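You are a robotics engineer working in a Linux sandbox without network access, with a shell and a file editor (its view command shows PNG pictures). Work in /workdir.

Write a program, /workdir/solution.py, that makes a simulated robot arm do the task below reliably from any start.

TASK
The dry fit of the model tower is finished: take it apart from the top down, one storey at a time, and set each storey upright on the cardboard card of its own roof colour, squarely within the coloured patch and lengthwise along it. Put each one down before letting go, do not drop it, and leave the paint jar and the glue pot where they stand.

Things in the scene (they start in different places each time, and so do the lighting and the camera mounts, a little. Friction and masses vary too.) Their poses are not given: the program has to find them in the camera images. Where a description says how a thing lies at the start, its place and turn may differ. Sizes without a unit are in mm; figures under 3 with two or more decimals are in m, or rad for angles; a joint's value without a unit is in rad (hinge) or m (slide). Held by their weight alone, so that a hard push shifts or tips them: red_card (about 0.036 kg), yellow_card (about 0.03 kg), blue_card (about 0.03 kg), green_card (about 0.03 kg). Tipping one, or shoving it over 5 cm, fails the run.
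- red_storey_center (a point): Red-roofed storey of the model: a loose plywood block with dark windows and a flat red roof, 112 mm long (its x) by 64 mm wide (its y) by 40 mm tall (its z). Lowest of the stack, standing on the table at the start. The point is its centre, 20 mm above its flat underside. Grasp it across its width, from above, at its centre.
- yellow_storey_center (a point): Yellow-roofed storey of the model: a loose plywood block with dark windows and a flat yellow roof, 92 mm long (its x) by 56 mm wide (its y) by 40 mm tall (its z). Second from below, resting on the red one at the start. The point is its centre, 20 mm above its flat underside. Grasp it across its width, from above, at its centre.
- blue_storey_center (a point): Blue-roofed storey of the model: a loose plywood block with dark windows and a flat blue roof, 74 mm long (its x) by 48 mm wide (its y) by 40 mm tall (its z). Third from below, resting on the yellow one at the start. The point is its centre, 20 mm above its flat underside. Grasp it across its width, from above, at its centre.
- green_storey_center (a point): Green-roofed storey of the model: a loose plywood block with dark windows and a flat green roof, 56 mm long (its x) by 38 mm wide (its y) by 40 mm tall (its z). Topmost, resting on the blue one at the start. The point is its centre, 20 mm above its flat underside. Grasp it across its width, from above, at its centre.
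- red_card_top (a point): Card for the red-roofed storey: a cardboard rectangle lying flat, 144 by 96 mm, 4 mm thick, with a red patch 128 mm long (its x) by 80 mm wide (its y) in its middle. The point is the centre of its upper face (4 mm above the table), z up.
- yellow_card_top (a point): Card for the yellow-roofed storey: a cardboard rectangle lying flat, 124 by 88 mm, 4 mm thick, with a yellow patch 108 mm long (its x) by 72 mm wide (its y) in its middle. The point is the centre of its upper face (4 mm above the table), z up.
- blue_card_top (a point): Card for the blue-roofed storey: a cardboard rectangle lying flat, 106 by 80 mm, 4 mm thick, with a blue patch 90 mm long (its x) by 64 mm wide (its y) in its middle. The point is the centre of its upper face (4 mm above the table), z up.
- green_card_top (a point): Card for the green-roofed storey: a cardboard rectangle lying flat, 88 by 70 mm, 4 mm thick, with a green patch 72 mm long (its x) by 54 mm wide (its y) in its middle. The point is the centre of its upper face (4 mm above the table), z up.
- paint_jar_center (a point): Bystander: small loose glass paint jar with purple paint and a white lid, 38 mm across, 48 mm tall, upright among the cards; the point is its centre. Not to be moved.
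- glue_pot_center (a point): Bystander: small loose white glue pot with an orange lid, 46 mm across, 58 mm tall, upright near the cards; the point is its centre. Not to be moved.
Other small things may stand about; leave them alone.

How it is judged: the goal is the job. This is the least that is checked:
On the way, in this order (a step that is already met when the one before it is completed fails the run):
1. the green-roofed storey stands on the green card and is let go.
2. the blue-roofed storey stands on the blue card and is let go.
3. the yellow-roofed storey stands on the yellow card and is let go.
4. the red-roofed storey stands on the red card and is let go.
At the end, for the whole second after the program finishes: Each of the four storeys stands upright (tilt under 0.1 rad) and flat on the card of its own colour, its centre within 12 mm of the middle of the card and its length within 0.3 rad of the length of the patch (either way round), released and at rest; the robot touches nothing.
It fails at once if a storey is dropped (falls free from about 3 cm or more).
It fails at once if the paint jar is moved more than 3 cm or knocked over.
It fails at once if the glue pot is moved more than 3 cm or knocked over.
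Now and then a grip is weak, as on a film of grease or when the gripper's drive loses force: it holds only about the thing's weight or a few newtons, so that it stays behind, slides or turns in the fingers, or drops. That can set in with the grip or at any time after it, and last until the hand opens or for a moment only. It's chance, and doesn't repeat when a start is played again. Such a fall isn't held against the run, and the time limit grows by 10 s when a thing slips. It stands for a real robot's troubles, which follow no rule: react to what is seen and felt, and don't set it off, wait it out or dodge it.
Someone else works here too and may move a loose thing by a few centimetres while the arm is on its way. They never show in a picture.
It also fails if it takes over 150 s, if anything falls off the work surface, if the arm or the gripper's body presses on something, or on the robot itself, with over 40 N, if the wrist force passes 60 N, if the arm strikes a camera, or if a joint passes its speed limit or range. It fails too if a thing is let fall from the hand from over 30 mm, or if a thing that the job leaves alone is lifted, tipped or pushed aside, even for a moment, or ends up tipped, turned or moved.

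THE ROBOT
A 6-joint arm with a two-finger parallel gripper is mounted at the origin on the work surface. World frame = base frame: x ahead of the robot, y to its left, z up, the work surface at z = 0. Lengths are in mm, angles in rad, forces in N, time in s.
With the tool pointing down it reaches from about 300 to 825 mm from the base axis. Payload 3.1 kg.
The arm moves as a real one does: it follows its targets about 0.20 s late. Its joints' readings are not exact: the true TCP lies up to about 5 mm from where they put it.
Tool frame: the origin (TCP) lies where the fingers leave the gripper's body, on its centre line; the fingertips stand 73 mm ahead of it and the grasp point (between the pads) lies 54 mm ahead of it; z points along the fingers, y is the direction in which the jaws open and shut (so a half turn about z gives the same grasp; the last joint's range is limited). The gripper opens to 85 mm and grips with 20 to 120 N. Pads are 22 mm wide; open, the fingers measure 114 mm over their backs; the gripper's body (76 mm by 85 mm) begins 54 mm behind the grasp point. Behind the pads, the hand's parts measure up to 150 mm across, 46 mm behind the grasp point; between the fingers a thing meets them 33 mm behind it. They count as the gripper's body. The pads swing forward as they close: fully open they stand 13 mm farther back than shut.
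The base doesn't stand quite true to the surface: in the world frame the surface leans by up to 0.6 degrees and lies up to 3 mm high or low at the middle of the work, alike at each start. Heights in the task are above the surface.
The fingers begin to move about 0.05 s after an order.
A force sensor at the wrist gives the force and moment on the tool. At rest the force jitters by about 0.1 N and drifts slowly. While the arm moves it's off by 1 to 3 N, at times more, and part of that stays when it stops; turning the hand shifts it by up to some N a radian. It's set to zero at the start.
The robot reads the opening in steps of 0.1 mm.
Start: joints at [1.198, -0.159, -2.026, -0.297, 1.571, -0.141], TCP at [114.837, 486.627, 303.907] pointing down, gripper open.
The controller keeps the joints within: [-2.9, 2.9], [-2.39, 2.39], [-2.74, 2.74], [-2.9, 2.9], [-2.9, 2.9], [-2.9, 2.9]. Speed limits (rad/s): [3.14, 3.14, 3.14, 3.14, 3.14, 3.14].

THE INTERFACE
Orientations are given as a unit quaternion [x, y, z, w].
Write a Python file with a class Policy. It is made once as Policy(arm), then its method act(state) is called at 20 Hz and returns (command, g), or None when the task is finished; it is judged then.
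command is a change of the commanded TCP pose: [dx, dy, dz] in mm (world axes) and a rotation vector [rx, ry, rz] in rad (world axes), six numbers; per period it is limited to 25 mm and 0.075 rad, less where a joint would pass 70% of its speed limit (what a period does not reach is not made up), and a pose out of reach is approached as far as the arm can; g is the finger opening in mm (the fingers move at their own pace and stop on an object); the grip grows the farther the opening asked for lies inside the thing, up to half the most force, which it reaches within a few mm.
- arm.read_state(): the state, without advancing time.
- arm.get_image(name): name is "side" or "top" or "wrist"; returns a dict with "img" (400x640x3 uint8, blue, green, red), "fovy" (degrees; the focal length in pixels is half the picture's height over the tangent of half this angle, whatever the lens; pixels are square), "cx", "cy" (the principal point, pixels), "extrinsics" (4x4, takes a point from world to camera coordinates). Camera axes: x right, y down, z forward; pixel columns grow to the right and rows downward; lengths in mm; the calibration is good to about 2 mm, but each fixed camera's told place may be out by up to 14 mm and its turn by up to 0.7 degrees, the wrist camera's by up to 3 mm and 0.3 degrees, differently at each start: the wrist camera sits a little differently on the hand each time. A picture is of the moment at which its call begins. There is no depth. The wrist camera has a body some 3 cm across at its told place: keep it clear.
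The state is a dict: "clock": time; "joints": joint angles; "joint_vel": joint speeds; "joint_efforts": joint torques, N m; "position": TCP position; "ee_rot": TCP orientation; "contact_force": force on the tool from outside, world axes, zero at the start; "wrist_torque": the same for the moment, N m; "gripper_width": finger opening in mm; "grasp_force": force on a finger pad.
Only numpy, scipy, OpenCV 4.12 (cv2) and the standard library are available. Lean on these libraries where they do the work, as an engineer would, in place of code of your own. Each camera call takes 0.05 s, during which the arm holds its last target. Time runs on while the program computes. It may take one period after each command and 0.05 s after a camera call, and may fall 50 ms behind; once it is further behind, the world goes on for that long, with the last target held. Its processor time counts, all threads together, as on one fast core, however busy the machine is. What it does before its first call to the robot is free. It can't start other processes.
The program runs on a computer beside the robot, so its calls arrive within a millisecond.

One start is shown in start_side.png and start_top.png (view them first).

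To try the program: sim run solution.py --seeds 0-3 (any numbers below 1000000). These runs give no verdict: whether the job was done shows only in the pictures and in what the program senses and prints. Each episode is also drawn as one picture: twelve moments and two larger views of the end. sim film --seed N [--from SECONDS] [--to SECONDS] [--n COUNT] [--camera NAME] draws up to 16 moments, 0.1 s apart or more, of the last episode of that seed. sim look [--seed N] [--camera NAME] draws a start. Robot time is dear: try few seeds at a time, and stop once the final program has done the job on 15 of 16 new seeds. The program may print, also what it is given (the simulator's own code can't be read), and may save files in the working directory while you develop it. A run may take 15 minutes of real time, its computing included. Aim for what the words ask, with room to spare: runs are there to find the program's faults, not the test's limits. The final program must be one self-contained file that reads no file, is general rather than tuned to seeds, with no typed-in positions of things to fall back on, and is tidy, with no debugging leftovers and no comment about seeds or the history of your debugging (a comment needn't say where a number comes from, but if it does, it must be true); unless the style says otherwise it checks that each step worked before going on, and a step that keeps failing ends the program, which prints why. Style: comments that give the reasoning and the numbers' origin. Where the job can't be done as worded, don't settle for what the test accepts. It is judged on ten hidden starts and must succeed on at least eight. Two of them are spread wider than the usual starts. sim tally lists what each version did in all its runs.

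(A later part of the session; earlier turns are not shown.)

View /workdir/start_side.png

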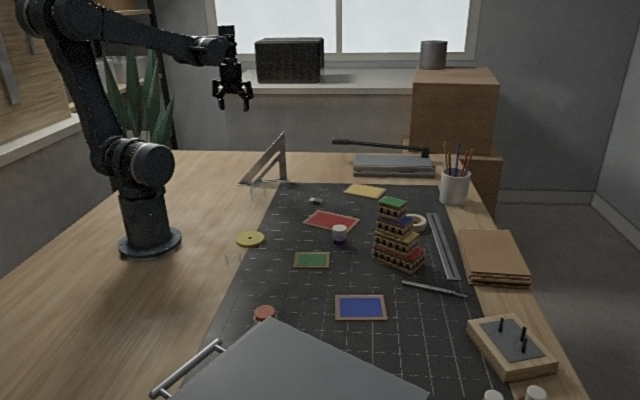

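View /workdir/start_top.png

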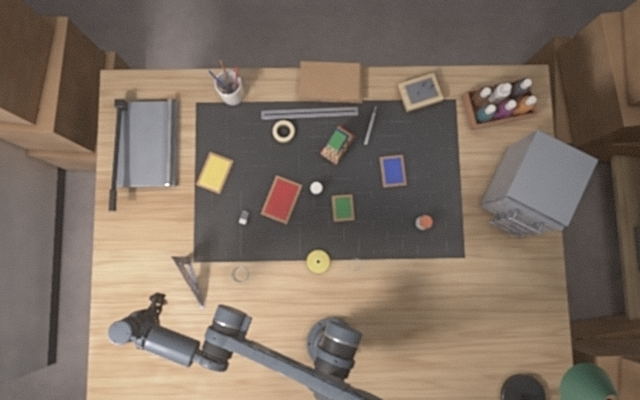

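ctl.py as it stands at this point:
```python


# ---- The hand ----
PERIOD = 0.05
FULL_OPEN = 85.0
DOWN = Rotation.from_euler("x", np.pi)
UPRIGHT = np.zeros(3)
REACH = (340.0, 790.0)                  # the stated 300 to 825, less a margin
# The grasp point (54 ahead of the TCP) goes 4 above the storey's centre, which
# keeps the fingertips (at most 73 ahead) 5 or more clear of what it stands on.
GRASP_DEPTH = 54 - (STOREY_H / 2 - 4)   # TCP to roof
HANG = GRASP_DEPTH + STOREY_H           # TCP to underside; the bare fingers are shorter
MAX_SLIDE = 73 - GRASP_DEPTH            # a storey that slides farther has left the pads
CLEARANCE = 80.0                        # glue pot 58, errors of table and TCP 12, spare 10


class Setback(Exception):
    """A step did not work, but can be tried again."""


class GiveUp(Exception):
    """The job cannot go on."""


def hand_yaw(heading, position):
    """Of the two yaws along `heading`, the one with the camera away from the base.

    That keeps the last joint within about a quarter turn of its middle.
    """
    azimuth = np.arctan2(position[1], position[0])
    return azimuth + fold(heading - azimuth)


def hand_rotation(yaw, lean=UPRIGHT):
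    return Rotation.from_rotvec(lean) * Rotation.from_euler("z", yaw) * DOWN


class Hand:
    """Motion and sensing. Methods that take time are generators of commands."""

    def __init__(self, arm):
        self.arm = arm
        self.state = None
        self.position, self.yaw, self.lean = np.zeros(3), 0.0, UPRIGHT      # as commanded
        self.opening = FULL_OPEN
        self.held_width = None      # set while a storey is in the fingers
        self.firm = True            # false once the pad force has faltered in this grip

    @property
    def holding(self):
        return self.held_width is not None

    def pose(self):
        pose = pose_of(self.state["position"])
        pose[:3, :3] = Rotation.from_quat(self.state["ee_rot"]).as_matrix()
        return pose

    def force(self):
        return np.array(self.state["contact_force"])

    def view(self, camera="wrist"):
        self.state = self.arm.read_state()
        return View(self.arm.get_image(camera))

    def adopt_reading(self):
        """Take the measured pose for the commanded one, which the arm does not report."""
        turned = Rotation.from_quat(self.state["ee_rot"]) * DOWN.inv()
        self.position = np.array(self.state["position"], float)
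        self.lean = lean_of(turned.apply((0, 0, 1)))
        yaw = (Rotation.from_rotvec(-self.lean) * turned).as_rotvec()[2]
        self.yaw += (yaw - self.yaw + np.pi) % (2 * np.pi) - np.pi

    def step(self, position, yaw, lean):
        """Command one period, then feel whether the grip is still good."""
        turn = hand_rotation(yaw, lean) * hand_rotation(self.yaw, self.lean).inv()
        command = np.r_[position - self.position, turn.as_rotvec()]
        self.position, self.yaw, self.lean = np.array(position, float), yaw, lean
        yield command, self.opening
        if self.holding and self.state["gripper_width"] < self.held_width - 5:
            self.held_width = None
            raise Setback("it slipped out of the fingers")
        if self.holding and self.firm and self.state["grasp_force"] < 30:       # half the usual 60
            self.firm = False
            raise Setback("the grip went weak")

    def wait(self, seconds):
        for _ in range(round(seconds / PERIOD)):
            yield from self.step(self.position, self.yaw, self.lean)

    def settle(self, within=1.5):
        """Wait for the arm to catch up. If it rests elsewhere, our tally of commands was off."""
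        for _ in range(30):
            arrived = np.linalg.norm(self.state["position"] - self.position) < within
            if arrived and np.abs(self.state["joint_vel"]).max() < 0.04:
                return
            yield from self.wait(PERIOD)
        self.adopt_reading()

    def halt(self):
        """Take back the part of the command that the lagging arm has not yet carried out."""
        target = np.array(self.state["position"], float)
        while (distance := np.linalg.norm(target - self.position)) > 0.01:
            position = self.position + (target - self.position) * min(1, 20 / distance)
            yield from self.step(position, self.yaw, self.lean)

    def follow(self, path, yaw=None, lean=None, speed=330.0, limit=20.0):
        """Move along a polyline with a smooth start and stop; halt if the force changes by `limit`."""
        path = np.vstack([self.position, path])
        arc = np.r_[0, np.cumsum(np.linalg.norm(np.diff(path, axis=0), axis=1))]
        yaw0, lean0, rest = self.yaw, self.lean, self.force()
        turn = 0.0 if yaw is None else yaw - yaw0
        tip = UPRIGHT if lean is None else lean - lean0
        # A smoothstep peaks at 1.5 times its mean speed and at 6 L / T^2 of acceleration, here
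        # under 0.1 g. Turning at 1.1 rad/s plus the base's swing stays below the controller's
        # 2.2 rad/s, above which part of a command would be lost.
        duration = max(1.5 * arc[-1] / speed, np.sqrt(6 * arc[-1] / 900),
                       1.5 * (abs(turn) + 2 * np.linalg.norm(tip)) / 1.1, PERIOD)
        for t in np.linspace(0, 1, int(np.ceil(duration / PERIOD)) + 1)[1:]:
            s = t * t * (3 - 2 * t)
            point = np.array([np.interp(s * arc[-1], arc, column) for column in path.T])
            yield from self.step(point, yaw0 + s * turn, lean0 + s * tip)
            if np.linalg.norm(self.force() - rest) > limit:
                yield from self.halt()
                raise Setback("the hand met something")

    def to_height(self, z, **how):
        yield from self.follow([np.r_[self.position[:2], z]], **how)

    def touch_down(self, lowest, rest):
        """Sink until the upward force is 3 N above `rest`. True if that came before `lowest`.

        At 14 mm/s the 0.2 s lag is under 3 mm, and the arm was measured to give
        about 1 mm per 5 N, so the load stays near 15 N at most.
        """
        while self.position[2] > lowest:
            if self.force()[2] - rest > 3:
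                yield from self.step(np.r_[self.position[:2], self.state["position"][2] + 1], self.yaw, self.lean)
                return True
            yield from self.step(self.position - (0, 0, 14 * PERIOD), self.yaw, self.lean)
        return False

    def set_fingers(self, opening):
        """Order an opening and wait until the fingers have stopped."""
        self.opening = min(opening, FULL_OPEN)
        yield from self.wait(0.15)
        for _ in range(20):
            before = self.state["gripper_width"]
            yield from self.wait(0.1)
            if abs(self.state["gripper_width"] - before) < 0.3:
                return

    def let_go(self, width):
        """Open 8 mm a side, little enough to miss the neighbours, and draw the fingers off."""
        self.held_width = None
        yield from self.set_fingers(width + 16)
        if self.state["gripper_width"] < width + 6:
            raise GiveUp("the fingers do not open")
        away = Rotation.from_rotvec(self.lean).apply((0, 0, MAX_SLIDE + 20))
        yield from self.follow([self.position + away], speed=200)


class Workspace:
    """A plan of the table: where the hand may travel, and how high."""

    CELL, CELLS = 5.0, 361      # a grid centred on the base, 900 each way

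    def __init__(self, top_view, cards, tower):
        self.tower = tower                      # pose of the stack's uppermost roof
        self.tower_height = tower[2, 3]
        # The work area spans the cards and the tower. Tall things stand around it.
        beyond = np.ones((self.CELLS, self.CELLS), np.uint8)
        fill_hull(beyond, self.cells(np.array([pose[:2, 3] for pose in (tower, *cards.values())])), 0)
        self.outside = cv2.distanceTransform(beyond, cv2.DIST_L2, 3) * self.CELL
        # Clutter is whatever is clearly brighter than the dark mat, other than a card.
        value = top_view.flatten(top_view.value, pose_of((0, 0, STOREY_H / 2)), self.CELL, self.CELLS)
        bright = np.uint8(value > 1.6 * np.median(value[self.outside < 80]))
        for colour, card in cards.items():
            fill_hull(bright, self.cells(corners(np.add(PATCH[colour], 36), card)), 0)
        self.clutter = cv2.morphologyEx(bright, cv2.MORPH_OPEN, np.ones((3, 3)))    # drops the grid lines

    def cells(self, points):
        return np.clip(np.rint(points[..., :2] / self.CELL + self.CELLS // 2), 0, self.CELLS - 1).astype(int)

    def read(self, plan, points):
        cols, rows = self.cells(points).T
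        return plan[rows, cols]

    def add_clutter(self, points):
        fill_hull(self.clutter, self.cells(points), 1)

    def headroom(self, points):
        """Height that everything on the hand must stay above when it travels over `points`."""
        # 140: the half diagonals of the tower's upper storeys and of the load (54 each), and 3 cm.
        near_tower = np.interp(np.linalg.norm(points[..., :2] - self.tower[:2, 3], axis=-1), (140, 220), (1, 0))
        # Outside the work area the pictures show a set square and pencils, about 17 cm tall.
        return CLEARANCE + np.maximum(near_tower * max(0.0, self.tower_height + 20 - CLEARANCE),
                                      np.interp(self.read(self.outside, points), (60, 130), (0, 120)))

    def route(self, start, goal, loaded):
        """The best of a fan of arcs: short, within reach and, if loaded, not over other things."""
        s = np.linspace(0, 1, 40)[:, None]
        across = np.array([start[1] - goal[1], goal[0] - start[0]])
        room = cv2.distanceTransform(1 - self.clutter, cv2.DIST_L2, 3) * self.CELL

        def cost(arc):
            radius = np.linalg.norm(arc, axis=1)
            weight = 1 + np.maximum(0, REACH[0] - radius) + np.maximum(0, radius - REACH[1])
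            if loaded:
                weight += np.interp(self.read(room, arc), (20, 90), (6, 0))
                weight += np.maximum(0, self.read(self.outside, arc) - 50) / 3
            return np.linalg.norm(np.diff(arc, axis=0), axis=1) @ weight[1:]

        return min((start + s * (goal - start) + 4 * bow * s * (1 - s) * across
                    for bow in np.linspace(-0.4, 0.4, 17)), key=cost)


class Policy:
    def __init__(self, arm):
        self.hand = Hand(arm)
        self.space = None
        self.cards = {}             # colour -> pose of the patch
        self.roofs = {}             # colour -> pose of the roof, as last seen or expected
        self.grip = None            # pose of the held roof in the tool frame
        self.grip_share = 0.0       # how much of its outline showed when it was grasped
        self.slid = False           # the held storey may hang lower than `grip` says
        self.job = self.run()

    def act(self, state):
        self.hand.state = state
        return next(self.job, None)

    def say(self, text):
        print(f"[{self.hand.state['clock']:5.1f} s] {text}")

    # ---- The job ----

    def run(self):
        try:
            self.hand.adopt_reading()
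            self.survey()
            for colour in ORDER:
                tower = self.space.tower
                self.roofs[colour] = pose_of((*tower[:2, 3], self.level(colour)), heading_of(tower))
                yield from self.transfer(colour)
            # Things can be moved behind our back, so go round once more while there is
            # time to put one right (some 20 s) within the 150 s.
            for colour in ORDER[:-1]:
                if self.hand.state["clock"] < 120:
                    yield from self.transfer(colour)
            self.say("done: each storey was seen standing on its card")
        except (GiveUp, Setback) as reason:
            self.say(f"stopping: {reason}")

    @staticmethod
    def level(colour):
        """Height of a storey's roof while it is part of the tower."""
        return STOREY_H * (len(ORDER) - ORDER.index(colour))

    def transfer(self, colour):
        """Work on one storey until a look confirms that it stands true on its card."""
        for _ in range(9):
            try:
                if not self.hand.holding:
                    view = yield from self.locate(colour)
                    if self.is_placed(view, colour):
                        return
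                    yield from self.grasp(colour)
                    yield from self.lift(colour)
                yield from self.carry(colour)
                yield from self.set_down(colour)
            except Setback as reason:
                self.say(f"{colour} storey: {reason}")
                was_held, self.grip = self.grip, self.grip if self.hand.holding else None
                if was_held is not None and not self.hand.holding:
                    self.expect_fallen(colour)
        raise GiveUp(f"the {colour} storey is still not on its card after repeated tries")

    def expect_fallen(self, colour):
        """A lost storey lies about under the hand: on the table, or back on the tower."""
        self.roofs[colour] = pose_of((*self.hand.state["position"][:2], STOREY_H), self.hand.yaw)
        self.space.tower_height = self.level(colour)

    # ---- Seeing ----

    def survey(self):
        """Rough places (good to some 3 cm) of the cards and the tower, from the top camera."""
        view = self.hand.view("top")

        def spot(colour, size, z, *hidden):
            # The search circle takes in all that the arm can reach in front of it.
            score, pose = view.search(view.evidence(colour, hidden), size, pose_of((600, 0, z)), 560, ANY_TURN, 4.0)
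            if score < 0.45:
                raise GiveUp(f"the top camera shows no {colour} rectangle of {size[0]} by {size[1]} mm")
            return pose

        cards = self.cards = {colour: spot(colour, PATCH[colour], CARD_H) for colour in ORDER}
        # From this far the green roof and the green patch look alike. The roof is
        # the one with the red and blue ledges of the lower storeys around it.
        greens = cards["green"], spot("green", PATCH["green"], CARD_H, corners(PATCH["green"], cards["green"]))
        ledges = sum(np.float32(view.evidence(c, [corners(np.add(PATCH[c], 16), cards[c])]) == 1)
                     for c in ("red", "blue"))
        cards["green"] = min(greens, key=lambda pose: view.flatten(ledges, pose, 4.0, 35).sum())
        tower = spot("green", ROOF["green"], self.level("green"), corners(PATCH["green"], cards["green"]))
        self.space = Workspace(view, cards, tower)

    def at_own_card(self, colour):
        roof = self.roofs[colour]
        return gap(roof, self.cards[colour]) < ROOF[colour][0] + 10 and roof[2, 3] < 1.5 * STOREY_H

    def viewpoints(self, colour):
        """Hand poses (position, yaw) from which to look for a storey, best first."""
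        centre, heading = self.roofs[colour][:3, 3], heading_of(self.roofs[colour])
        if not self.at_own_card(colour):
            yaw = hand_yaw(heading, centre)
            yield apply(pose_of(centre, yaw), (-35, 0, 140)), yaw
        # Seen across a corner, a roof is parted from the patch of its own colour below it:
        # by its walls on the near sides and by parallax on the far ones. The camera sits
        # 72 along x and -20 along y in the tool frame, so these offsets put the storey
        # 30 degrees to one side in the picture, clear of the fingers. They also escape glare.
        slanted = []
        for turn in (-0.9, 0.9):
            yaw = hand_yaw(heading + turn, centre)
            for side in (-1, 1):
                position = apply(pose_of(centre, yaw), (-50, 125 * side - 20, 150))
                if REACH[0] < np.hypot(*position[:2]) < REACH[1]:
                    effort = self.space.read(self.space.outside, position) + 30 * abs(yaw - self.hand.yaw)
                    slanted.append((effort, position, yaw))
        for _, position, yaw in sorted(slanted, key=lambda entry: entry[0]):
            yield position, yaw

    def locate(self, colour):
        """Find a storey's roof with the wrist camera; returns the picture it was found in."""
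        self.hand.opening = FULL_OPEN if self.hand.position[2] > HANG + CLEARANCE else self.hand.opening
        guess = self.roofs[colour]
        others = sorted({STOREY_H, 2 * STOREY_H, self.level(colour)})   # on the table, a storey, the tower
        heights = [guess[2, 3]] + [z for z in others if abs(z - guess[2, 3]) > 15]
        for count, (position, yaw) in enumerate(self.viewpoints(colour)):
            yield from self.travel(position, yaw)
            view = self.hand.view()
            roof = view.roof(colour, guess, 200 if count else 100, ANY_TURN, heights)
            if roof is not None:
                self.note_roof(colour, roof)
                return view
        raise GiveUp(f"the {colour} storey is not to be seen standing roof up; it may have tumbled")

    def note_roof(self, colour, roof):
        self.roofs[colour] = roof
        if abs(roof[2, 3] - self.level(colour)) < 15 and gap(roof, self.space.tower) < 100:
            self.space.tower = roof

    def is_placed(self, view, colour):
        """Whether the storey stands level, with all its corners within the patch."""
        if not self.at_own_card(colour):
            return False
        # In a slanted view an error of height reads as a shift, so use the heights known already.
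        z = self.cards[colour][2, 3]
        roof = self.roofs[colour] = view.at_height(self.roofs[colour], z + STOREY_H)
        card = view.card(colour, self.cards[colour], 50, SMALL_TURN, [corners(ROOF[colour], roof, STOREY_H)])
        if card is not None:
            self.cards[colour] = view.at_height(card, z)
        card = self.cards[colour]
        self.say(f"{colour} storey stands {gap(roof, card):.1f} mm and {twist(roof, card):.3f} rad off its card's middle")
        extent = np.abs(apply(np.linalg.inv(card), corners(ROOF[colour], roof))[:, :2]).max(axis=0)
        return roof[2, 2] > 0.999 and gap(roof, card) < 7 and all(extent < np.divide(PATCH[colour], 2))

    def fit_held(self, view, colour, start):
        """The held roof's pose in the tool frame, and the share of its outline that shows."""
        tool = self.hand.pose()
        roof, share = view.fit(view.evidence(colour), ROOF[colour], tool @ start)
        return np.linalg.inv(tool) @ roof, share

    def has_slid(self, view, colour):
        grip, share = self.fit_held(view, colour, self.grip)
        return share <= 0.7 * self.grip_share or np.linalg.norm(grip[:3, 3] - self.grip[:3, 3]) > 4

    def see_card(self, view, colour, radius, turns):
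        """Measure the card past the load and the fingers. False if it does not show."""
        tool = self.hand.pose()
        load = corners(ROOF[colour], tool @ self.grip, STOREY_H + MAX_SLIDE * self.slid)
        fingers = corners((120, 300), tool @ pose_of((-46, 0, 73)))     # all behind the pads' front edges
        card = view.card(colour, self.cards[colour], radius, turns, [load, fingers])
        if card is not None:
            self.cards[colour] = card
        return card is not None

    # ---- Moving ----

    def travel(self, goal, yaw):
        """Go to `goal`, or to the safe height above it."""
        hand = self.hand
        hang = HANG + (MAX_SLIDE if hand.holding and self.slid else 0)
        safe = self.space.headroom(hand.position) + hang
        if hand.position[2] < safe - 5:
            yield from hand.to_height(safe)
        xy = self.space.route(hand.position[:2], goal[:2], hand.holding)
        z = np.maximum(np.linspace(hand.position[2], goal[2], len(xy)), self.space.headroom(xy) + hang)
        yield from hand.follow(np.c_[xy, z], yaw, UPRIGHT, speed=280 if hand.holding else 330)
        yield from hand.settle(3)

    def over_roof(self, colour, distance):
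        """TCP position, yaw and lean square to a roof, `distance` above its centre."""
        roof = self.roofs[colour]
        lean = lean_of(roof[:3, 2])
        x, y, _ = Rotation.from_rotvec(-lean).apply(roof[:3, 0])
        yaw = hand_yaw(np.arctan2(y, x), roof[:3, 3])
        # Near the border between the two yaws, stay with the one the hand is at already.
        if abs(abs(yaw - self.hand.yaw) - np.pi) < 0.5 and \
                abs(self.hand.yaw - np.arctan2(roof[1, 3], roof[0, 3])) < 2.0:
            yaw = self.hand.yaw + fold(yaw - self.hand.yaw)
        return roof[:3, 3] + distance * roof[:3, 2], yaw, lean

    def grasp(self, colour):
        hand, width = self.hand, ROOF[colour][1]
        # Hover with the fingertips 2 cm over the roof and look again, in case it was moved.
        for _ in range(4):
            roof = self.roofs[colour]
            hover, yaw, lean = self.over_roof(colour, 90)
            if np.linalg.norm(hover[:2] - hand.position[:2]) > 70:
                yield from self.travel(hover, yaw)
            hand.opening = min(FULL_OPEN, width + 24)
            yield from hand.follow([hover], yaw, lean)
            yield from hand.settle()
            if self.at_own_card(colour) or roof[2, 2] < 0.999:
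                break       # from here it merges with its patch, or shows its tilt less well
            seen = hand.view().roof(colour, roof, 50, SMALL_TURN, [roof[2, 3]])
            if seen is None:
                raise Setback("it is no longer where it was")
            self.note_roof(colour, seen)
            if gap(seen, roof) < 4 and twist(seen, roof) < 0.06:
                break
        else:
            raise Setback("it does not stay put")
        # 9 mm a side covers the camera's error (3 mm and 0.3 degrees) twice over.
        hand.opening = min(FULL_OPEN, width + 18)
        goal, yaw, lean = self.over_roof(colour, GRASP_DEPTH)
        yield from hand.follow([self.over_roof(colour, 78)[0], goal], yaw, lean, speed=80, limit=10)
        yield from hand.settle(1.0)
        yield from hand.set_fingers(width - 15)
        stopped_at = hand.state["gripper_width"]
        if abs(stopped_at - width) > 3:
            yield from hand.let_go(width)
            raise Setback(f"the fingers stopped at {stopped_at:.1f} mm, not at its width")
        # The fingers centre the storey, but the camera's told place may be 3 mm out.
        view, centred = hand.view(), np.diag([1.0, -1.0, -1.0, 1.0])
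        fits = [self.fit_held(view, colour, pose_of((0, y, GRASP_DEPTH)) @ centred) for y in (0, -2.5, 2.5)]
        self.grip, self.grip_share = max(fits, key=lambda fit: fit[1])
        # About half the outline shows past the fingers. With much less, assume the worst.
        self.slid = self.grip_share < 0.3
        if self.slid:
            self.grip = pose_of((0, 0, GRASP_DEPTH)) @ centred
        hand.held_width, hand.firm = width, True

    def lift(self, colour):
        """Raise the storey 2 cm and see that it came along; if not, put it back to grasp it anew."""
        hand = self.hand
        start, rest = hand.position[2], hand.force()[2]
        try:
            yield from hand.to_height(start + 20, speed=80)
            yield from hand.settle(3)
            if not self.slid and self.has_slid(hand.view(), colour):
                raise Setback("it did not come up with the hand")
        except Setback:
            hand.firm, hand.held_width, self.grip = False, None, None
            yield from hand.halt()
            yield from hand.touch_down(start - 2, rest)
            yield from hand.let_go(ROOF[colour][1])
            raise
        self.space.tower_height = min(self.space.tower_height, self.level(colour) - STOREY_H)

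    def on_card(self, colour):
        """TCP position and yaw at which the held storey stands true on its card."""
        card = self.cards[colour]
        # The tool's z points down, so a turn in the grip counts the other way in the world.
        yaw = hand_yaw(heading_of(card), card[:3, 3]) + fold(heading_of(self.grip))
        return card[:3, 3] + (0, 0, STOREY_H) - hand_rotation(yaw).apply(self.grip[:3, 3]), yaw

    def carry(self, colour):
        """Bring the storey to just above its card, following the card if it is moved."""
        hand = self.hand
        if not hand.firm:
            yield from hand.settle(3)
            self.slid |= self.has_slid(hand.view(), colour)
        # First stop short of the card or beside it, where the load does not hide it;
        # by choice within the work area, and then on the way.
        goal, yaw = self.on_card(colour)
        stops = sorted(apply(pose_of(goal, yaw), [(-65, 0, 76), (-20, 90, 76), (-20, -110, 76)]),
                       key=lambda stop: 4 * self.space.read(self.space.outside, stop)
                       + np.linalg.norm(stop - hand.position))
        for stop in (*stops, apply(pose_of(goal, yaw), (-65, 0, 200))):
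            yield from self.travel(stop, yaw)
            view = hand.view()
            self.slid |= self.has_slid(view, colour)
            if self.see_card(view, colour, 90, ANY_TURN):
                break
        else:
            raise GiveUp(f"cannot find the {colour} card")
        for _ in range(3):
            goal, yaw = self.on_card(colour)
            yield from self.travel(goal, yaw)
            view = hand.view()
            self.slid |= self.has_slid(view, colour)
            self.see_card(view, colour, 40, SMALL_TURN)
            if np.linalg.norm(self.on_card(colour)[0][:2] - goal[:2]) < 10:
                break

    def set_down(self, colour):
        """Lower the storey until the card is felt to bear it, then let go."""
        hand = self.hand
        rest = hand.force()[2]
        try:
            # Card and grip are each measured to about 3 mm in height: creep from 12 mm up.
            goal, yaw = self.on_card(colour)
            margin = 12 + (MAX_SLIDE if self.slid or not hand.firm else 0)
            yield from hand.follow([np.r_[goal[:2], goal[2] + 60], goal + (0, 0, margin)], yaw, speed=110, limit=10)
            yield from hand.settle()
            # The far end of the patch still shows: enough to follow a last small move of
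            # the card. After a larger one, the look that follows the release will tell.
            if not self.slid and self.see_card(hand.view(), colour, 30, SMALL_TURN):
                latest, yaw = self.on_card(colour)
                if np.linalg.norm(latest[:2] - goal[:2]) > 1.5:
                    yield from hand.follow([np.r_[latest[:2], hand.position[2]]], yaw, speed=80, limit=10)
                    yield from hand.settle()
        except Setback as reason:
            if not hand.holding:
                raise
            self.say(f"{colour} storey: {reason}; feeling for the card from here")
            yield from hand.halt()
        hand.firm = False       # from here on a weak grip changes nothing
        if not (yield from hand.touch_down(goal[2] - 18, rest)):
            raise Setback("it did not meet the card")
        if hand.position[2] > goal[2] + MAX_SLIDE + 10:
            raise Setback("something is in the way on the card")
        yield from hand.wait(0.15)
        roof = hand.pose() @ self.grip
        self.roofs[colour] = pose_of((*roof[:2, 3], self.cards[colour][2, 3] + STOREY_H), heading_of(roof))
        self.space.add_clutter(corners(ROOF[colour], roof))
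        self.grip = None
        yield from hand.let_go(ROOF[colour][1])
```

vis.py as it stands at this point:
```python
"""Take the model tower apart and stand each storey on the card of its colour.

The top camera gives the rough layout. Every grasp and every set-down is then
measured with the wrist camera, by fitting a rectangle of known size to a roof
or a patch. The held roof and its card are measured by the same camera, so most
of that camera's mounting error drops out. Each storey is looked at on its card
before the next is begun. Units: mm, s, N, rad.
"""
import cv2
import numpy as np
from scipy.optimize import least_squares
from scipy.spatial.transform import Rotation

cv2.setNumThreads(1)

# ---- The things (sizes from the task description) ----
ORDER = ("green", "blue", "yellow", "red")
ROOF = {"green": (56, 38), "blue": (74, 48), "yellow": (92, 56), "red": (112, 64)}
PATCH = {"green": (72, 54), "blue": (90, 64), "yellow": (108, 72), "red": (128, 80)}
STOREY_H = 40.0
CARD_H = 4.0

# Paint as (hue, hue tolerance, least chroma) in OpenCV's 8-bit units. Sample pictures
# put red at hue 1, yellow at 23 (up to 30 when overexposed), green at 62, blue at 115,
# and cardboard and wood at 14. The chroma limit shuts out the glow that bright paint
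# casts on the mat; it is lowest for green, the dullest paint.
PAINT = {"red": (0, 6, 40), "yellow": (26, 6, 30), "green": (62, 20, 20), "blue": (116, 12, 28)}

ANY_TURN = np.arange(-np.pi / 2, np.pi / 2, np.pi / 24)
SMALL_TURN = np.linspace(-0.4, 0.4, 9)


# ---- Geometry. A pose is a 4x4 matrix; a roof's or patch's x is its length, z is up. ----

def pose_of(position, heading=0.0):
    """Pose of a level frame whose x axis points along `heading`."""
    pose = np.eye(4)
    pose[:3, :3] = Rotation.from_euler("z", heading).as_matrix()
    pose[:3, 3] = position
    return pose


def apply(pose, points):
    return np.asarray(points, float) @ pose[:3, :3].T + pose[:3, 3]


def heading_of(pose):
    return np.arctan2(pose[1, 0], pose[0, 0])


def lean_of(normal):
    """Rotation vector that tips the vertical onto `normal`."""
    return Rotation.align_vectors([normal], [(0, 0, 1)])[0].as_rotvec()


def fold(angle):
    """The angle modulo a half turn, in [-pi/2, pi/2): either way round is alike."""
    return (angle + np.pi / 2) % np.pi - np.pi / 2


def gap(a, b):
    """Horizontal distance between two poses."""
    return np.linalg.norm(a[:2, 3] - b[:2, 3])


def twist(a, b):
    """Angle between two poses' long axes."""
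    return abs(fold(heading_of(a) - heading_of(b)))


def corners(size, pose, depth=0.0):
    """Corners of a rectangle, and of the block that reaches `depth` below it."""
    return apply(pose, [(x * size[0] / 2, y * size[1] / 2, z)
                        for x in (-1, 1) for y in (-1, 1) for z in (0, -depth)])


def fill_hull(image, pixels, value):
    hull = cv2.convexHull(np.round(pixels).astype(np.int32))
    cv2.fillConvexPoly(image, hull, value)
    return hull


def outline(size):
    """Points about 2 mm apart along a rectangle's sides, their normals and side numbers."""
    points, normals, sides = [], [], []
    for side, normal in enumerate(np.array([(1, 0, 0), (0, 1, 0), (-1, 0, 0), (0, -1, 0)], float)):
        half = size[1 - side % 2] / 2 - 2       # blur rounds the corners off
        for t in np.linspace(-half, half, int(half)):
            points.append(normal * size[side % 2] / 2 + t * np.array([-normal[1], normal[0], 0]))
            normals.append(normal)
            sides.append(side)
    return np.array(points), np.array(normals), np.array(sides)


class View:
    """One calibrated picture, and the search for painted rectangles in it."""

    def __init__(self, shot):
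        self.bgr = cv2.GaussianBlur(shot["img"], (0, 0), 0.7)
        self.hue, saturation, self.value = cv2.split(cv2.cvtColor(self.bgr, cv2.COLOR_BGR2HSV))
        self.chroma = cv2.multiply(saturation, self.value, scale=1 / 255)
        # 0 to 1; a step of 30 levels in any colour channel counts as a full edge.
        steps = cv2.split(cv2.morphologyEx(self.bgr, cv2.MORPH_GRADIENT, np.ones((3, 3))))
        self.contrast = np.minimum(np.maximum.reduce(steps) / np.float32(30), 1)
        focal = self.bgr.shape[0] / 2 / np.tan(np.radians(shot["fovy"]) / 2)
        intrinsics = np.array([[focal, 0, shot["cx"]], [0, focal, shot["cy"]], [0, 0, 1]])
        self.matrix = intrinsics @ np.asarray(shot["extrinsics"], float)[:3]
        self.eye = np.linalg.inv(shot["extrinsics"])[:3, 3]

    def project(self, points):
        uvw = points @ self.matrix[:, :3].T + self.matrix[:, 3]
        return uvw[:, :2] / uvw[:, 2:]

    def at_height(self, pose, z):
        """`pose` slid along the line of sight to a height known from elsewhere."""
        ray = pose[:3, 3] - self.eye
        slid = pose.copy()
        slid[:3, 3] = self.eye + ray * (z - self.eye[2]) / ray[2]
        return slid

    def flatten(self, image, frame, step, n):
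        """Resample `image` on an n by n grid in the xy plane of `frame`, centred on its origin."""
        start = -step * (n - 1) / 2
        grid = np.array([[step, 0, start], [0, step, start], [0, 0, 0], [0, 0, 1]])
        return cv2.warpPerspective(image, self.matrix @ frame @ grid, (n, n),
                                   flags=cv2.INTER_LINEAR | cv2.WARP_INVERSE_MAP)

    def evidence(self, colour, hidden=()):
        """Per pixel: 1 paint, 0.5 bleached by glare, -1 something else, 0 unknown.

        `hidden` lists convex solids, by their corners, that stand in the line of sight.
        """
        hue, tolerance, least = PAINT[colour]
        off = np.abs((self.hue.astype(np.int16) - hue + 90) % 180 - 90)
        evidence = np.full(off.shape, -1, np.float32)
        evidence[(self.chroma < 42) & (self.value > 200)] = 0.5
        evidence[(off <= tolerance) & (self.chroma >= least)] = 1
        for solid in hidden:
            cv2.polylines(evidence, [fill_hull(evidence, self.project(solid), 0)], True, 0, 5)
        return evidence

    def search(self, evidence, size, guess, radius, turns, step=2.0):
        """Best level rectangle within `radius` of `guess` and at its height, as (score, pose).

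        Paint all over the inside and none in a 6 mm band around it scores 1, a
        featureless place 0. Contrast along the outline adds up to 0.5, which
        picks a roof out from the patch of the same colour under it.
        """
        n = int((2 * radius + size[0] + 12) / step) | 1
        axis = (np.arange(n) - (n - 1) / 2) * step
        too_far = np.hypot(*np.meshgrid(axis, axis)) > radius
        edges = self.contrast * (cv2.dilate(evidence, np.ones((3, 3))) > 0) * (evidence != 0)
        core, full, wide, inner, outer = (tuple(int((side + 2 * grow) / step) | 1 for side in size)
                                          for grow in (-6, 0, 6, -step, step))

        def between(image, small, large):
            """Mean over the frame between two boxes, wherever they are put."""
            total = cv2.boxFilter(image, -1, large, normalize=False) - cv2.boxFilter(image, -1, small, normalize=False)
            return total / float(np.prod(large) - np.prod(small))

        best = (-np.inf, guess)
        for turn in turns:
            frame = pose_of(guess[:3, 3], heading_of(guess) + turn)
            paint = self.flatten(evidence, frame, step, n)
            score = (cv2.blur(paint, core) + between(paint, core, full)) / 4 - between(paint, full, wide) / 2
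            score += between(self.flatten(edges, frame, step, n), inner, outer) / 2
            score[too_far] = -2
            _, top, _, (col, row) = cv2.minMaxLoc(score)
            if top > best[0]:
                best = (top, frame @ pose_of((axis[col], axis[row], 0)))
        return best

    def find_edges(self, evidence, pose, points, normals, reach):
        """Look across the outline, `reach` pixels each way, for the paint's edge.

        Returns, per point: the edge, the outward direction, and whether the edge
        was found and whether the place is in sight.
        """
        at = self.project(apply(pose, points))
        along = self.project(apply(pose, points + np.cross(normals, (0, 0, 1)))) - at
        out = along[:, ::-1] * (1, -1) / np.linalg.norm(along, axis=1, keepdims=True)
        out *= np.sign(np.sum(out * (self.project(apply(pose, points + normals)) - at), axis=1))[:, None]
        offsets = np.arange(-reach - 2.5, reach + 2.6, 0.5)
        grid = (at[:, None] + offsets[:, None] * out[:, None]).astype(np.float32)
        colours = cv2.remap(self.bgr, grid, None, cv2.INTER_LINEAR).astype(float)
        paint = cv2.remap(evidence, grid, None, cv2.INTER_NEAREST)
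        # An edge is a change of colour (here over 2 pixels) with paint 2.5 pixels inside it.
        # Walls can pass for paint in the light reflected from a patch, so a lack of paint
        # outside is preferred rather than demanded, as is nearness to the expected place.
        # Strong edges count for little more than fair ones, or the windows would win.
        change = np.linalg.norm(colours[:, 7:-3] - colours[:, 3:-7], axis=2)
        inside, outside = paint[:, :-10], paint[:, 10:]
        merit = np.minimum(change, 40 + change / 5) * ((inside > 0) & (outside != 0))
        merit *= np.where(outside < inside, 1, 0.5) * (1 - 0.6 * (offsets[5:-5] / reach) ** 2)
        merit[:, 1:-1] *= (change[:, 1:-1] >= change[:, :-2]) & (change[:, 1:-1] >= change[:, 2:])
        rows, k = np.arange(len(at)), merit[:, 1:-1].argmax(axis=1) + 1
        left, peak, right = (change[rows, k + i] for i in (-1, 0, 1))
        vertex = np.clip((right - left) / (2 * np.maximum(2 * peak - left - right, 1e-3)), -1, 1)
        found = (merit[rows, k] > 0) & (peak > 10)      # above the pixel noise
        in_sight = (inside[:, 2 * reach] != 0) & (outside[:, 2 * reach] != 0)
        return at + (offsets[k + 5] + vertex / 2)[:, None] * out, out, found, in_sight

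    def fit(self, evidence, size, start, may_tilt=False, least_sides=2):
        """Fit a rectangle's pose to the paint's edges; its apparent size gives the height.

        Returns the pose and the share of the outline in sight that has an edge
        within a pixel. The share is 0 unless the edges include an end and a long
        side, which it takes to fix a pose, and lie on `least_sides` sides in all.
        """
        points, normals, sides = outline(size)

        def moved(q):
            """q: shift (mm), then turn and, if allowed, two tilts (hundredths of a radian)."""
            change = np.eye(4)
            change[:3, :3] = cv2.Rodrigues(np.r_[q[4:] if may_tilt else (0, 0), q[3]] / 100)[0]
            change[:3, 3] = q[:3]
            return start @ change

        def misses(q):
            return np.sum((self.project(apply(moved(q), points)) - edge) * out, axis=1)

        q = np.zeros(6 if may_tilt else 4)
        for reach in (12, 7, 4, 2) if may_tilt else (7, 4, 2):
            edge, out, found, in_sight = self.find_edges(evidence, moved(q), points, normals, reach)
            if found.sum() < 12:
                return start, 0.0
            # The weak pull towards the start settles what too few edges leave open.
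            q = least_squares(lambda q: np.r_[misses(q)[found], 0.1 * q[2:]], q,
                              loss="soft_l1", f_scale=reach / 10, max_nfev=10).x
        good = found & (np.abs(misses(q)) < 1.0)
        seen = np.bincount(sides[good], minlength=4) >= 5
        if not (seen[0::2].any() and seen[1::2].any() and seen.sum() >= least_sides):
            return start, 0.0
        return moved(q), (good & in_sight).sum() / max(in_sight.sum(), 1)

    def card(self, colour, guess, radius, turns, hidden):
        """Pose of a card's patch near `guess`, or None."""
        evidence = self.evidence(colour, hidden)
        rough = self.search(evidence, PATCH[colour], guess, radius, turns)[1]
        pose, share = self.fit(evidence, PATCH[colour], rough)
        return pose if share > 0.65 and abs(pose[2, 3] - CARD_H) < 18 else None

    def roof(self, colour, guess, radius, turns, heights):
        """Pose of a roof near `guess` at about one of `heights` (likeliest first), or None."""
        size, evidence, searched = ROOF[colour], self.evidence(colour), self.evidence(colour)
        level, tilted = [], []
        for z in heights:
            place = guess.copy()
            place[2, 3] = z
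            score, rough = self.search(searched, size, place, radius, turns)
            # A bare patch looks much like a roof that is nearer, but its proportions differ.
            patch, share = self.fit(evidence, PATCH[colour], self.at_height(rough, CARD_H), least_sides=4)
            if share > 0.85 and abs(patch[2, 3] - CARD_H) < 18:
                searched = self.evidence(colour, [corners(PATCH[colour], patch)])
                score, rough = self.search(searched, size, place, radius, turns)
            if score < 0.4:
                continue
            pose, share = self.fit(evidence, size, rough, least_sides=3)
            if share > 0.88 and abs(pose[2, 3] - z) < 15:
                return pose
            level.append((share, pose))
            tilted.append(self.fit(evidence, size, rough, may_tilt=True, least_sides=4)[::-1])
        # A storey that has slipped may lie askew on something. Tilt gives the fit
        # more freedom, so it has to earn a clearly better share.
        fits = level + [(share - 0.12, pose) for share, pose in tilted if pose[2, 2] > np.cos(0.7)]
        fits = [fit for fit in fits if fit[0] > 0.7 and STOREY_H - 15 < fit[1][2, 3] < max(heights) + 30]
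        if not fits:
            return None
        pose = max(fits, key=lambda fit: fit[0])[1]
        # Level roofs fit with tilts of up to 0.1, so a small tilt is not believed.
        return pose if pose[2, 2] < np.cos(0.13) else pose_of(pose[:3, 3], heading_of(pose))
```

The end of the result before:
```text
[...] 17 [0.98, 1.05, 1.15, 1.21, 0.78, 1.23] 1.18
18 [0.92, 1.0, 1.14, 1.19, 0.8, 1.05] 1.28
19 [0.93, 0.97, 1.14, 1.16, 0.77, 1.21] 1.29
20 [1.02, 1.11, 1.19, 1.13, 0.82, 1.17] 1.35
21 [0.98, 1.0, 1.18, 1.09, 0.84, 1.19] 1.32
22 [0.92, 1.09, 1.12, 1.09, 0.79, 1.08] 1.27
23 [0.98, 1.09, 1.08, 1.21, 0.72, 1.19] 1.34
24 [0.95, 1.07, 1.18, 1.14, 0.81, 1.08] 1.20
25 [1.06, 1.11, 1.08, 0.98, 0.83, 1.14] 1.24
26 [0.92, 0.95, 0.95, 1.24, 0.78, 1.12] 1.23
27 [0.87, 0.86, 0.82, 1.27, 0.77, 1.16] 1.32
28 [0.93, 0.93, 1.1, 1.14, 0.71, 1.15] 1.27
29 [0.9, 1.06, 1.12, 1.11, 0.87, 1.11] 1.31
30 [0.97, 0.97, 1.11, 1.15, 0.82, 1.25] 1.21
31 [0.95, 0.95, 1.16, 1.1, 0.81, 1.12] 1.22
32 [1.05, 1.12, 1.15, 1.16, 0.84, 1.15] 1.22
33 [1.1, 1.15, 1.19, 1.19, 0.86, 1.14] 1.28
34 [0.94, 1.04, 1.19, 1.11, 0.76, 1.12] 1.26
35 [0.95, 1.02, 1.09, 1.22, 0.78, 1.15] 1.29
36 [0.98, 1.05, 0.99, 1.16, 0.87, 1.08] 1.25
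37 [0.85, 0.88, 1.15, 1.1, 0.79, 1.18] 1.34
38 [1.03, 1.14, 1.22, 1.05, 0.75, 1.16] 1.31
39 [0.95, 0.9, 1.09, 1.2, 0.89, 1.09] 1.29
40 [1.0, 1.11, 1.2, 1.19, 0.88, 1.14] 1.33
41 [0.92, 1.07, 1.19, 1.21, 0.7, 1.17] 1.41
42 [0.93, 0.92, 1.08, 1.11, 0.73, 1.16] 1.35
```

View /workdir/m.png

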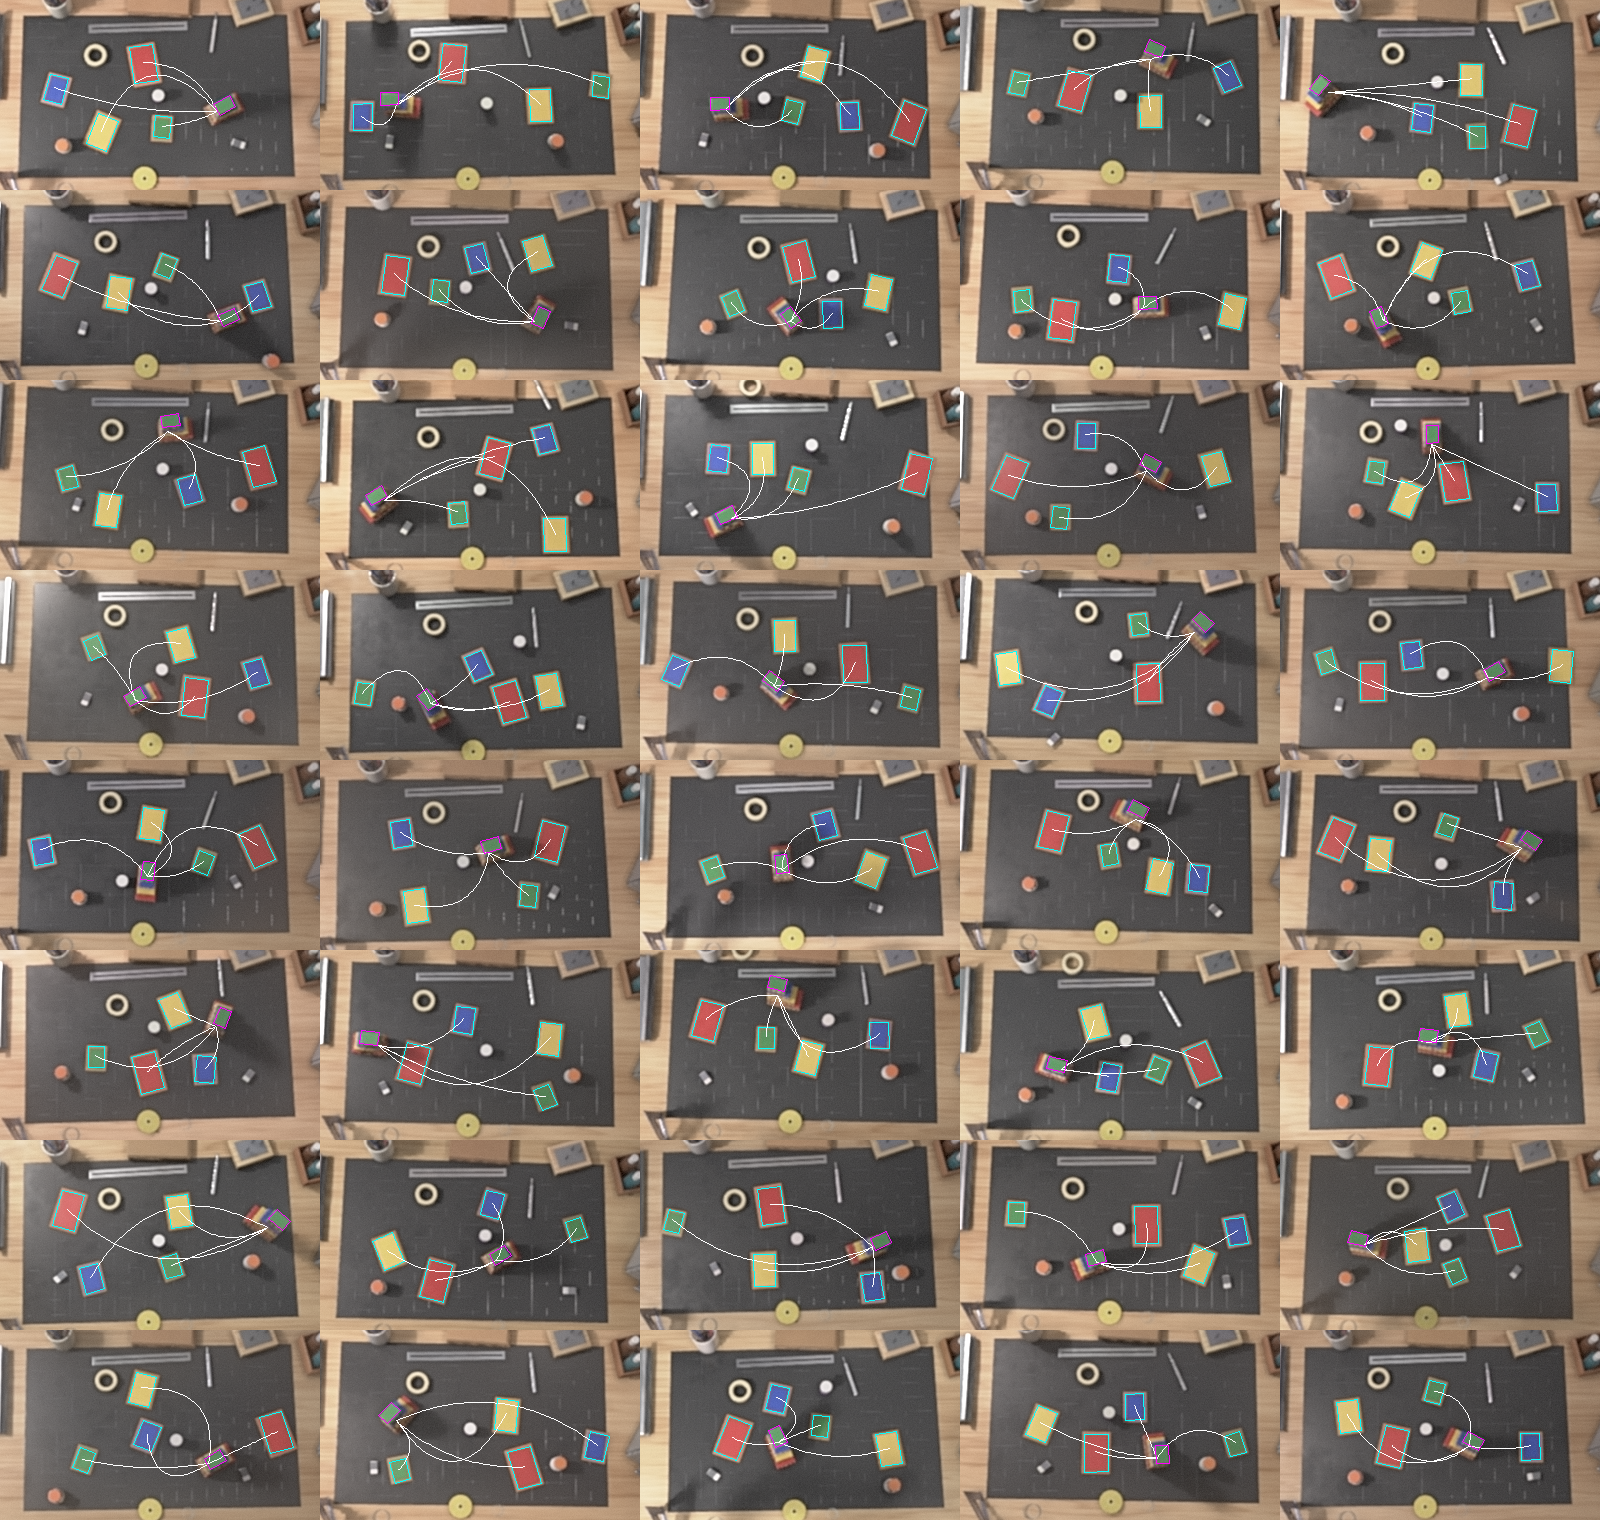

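```bash
cd /workdir; python3 - <<'E'
s=open('ctl.py').read()
def rep(a,b):
    global s
    assert s.count(a)==1,a
    s=s.replace(a,b)
rep('''                was_held, self.grip = self.grip, self.grip if self.hand.holding else None
                if was_held is not None and not self.hand.holding:
''','''                if self.grip is not None and not self.hand.holding:
''')
rep('''        self.roofs[colour] = pose_of((*self.hand.state["position"][:2], STOREY_H), self.hand.yaw)
''','''        self.grip = None
        self.roofs[colour] = pose_of((*self.hand.state["position"][:2], STOREY_H), self.hand.yaw)
''')
rep('''            yield from self.step(position, self.yaw, self.lean)

''','''            yield from self.step(position, self.yaw, self.lean)
        yield from self.wait(0.3)

''')
rep('''    def touch_down(self, lowest, rest):
        """Sink until the upward force is 3 N above `rest`. True if that came before `lowest`.

        At 14 mm/s the 0.2 s lag is under 3 mm, and the arm was measured to give
        about 1 mm per 5 N, so the load stays near 15 N at most.
        """
''','''    def touch_down(self, lowest):
        """Sink until the upward force has grown by 3 N. True if that came before height `lowest`.

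        The sensor's offset depends on past motion, so it is read afresh at rest.
        At 14 mm/s the 0.2 s lag is under 3 mm, and the arm was measured to give
        about 1 mm per 5 N, so the load peaks at some 15 N.
        """
        yield from self.settle()
        rest = self.force()[2]
''')
rep("start, rest = hand.position[2], hand.force()[2]","start = hand.position[2]")
rep("hand.touch_down(start - 2, rest)","hand.touch_down(start - 1)")
rep("hand.firm, hand.held_width, self.grip = False, None, None","hand.held_width = self.grip = None")
rep('''        rest = hand.force()[2]
        try:
            # Card and grip are each measured to about 3 mm in height: creep from 12 mm up.
            goal, yaw = self.on_card(colour)
            margin = 12 + (MAX_SLIDE if self.slid or not hand.firm else 0)
''','''        goal, yaw = self.on_card(colour)
        # Card and grip are each measured to about 3 mm in height: creep from 12 mm up.
        margin = 12 + (MAX_SLIDE if self.slid else 0)
        try:
''')
rep('''                    yield from hand.settle()
        except Setback''','''        except Setback''')
rep('''            yield from hand.halt()
        hand.firm = False       # from here on a weak grip changes nothing
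        if not (yield from hand.touch_down(goal[2] - 18, rest)):''','''            hand.firm = False
            yield from hand.halt()
            yield from hand.to_height(hand.position[2] + 4)     # off the card, if it is on it already
        hand.firm = False       # from here on a weak grip changes nothing
        if not (yield from hand.touch_down(goal[2] - 18)):''')
rep('''        view = self.hand.view("top")

        def spot(colour, size, z, *hidden):
            # The search circle takes in all that the arm can reach in front of it.
            score, pose = view.search(view.evidence(colour, hidden), size, pose_of((600, 0, z)), 560, ANY_TURN, 4.0)
            if score < 0.45:
                raise GiveUp(f"the top camera shows no {colour} rectangle of {size[0]} by {size[1]} mm")
            return pose

        cards = self.cards = {colour: spot(colour,''','''        view = self.hand.view("top")
        self.parking = self.hand.position, self.hand.yaw
        spot = view.anywhere
        cards = self.cards = {colour: spot(colour,''')
rep('''        self.hand.opening = FULL_OPEN if self.hand.position[2] > HANG + CLEARANCE else self.hand.opening
        guess = self.roofs[colour]
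        others = sorted({STOREY_H, 2 * STOREY_H, self.level(colour)})   # on the table, a storey, the tower
        heights = [guess[2, 3]] + [z for z in others if abs(z - guess[2, 3]) > 15]
        for count, (position, yaw) in enumerate(self.viewpoints(colour)):
            yield from self.travel(position, yaw)
            view = self.hand.view()
            roof = view.roof(colour, guess, 200 if count else 100, ANY_TURN, heights)
            if roof is not None:
                self.note_roof(colour, roof)
                return view
''','''        others = sorted({STOREY_H, 2 * STOREY_H, self.level(colour)})   # on the table, a storey, the tower
        for ask_top_camera in (False, True):
            if ask_top_camera:
                yield from self.travel(*self.parking)
                self.roofs[colour] = self.hand.view("top").anywhere(
                    colour, ROOF[colour], STOREY_H, corners(PATCH[colour], self.surveyed[colour]))
            guess = self.roofs[colour]
            heights = [guess[2, 3]] + [z for z in others if abs(z - guess[2, 3]) > 15]
            for count, (position, yaw) in enumerate(self.viewpoints(colour)):
                yield from self.travel(position, yaw)
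                view = self.hand.view()
                roof = view.roof(colour, guess, 200 if count else 100, ANY_TURN, heights)
                if roof is not None:
                    self.note_roof(colour, roof)
                    return view
''')
rep("corners(PATCH[colour], self.surveyed[colour])","corners(np.add(PATCH[colour], 30), self.cards[colour])")
rep('''        self.space = None
''','''        self.space = None
        self.parking = None         # the start pose, from which the arm hides nothing from the top camera
''')
# move GiveUp/Setback to the head
exc=s[s.index("class Setback"):s.index("def hand_yaw")]
s=s.replace(exc,"")
open('ctl.py','w').write(s)
s=open('vis.py').read()
rep("# ---- Geometry.",exc+"# ---- Geometry.")
rep('''    def card(self,''','''    def anywhere(self, colour, size, z, *hidden):
        """Rough pose of a rectangle in a top picture, sought in a circle that spans the arm's reach."""
        score, pose = self.search(self.evidence(colour, hidden), size, pose_of((600, 0, z)), 560, ANY_TURN, 4.0)
        if score < 0.45:        # true ones scored 0.69 or more in sample pictures
            raise GiveUp(f"the top camera shows no {colour} rectangle of {size[0]} by {size[1]} mm")
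        return pose

    def card(self,''')
open('vis.py','w').write(s)
E
cat > inj.py <<'E'

_Q=Policy
class Policy(_Q):
    """opens the fingers briefly at a random time in each of two carries"""
    def __init__(s,arm):
        super().__init__(arm); s.rng=np.random.default_rng(); s.t=None; s.done=set(); s.until=-1
        s.pick=set(s.rng.choice([38,48,56,64],2,replace=False))
    def act(s,st):
        r=super().act(st); w=s.hand.held_width
        if w in s.pick and w not in s.done:
            if s.t is None: s.t=st['clock']+s.rng.uniform(1.3,5.5)
            if st['clock']>s.t:
                s.done.add(w); s.t=None; s.until=st['clock']+.15; s.w=w; print('INJECT',w,st['clock'],st['position'].round())
        if r is not None and st['clock']<s.until: return r[0],s.w+3
        return r
E
cat vis.py ctl.py > solution.py; cat solution.py dbg.py > dev.py; cat dev.py inj.py > dev_drop.py; sim run dev_drop.py --seeds 11-12
```

```text
seed 11: ran (94.48 s, 0.48 s of it while the program computed)
  peaks (forces smoothed over 0.04 s; joint_speed as a share of its limit): {'wrist_N': 9.87, 'joint_speed': 0.55}
  printed:
    d/r_1799218199_6228.pkl
    [ 17.4 s] green storey stands 0.5 mm and 0.024 rad off its card's middle
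    [ 32.0 s] blue storey stands 0.6 mm and 0.014 rad off its card's middle
    [ 39.5 s] yellow storey: the grip went weak
    INJECT 56 46.95 [453. 346. 119.]
    [ 48.6 s] yellow storey: the grip went weak
    [ 64.1 s] yellow storey stands 0.7 mm and 0.013 rad off its card's middle
    INJECT 64 71.2833 [449. 347. 157.]
    [ 71.4 s] red storey: the grip went weak
    [ 71.6 s] red storey: it slipped out of the fingers
    [ 85.3 s] red storey stands 0.7 mm and 0.002 rad off its card's middle
    [ 86.9 s] green storey stands 0.4 mm and 0.005 rad off its card's middle
    [ 90.0 s] blue storey stands 0.5 mm and 0.013 rad off its card's middle
    [ 93.1 s] yellow storey stands 0.8 mm and 0.015 rad off its card's middle
    [ 93.1 s] done: each storey was seen standing on its card
seed 12: ran (85.61 s, 0.41 s of it while the program computed)
  peaks (forces smoothed over 0.04 s; joint_speed as a share of its limit): {'wrist_N': 7.35, 'joint_speed': 0.43}
  printed:
    d/r_1799218199_4835.pkl
    [ 16.9 s] green storey stands 1.0 mm and 0.001 rad off its card's middle
    INJECT 48 25.2917 [580. 165. 167.]
    [ 25.4 s] blue storey: the grip went weak
    [ 25.6 s] blue storey: it slipped out of the fingers
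    [ 26.6 s] blue storey stands 60.6 mm and 1.042 rad off its card's middle
    [ 39.6 s] blue storey stands 2.0 mm and 0.001 rad off its card's middle
    [ 57.2 s] yellow storey stands 0.5 mm and 0.007 rad off its card's middle
    INJECT 64 63.7917 [382. 226. 160.]
    [ 63.9 s] red storey: the grip went weak
    [ 64.1 s] red storey: it slipped out of the fingers
    [ 79.1 s] red storey stands 0.3 mm and 0.004 rad off its card's middle
    [ 81.3 s] green storey stands 0.2 mm and 0.003 rad off its card's middle
    [ 82.9 s] blue storey stands 2.0 mm and 0.000 rad off its card's middle
    [ 84.3 s] yellow storey stands 0.4 mm and 0.005 rad off its card's middle
    [ 84.3 s] done: each storey was seen standing on its card
seed 11 drawn, picture: /workdir/pics/film_14_11.png
seed 12 drawn, picture: /workdir/pics/film_14_12.png
2 run
```

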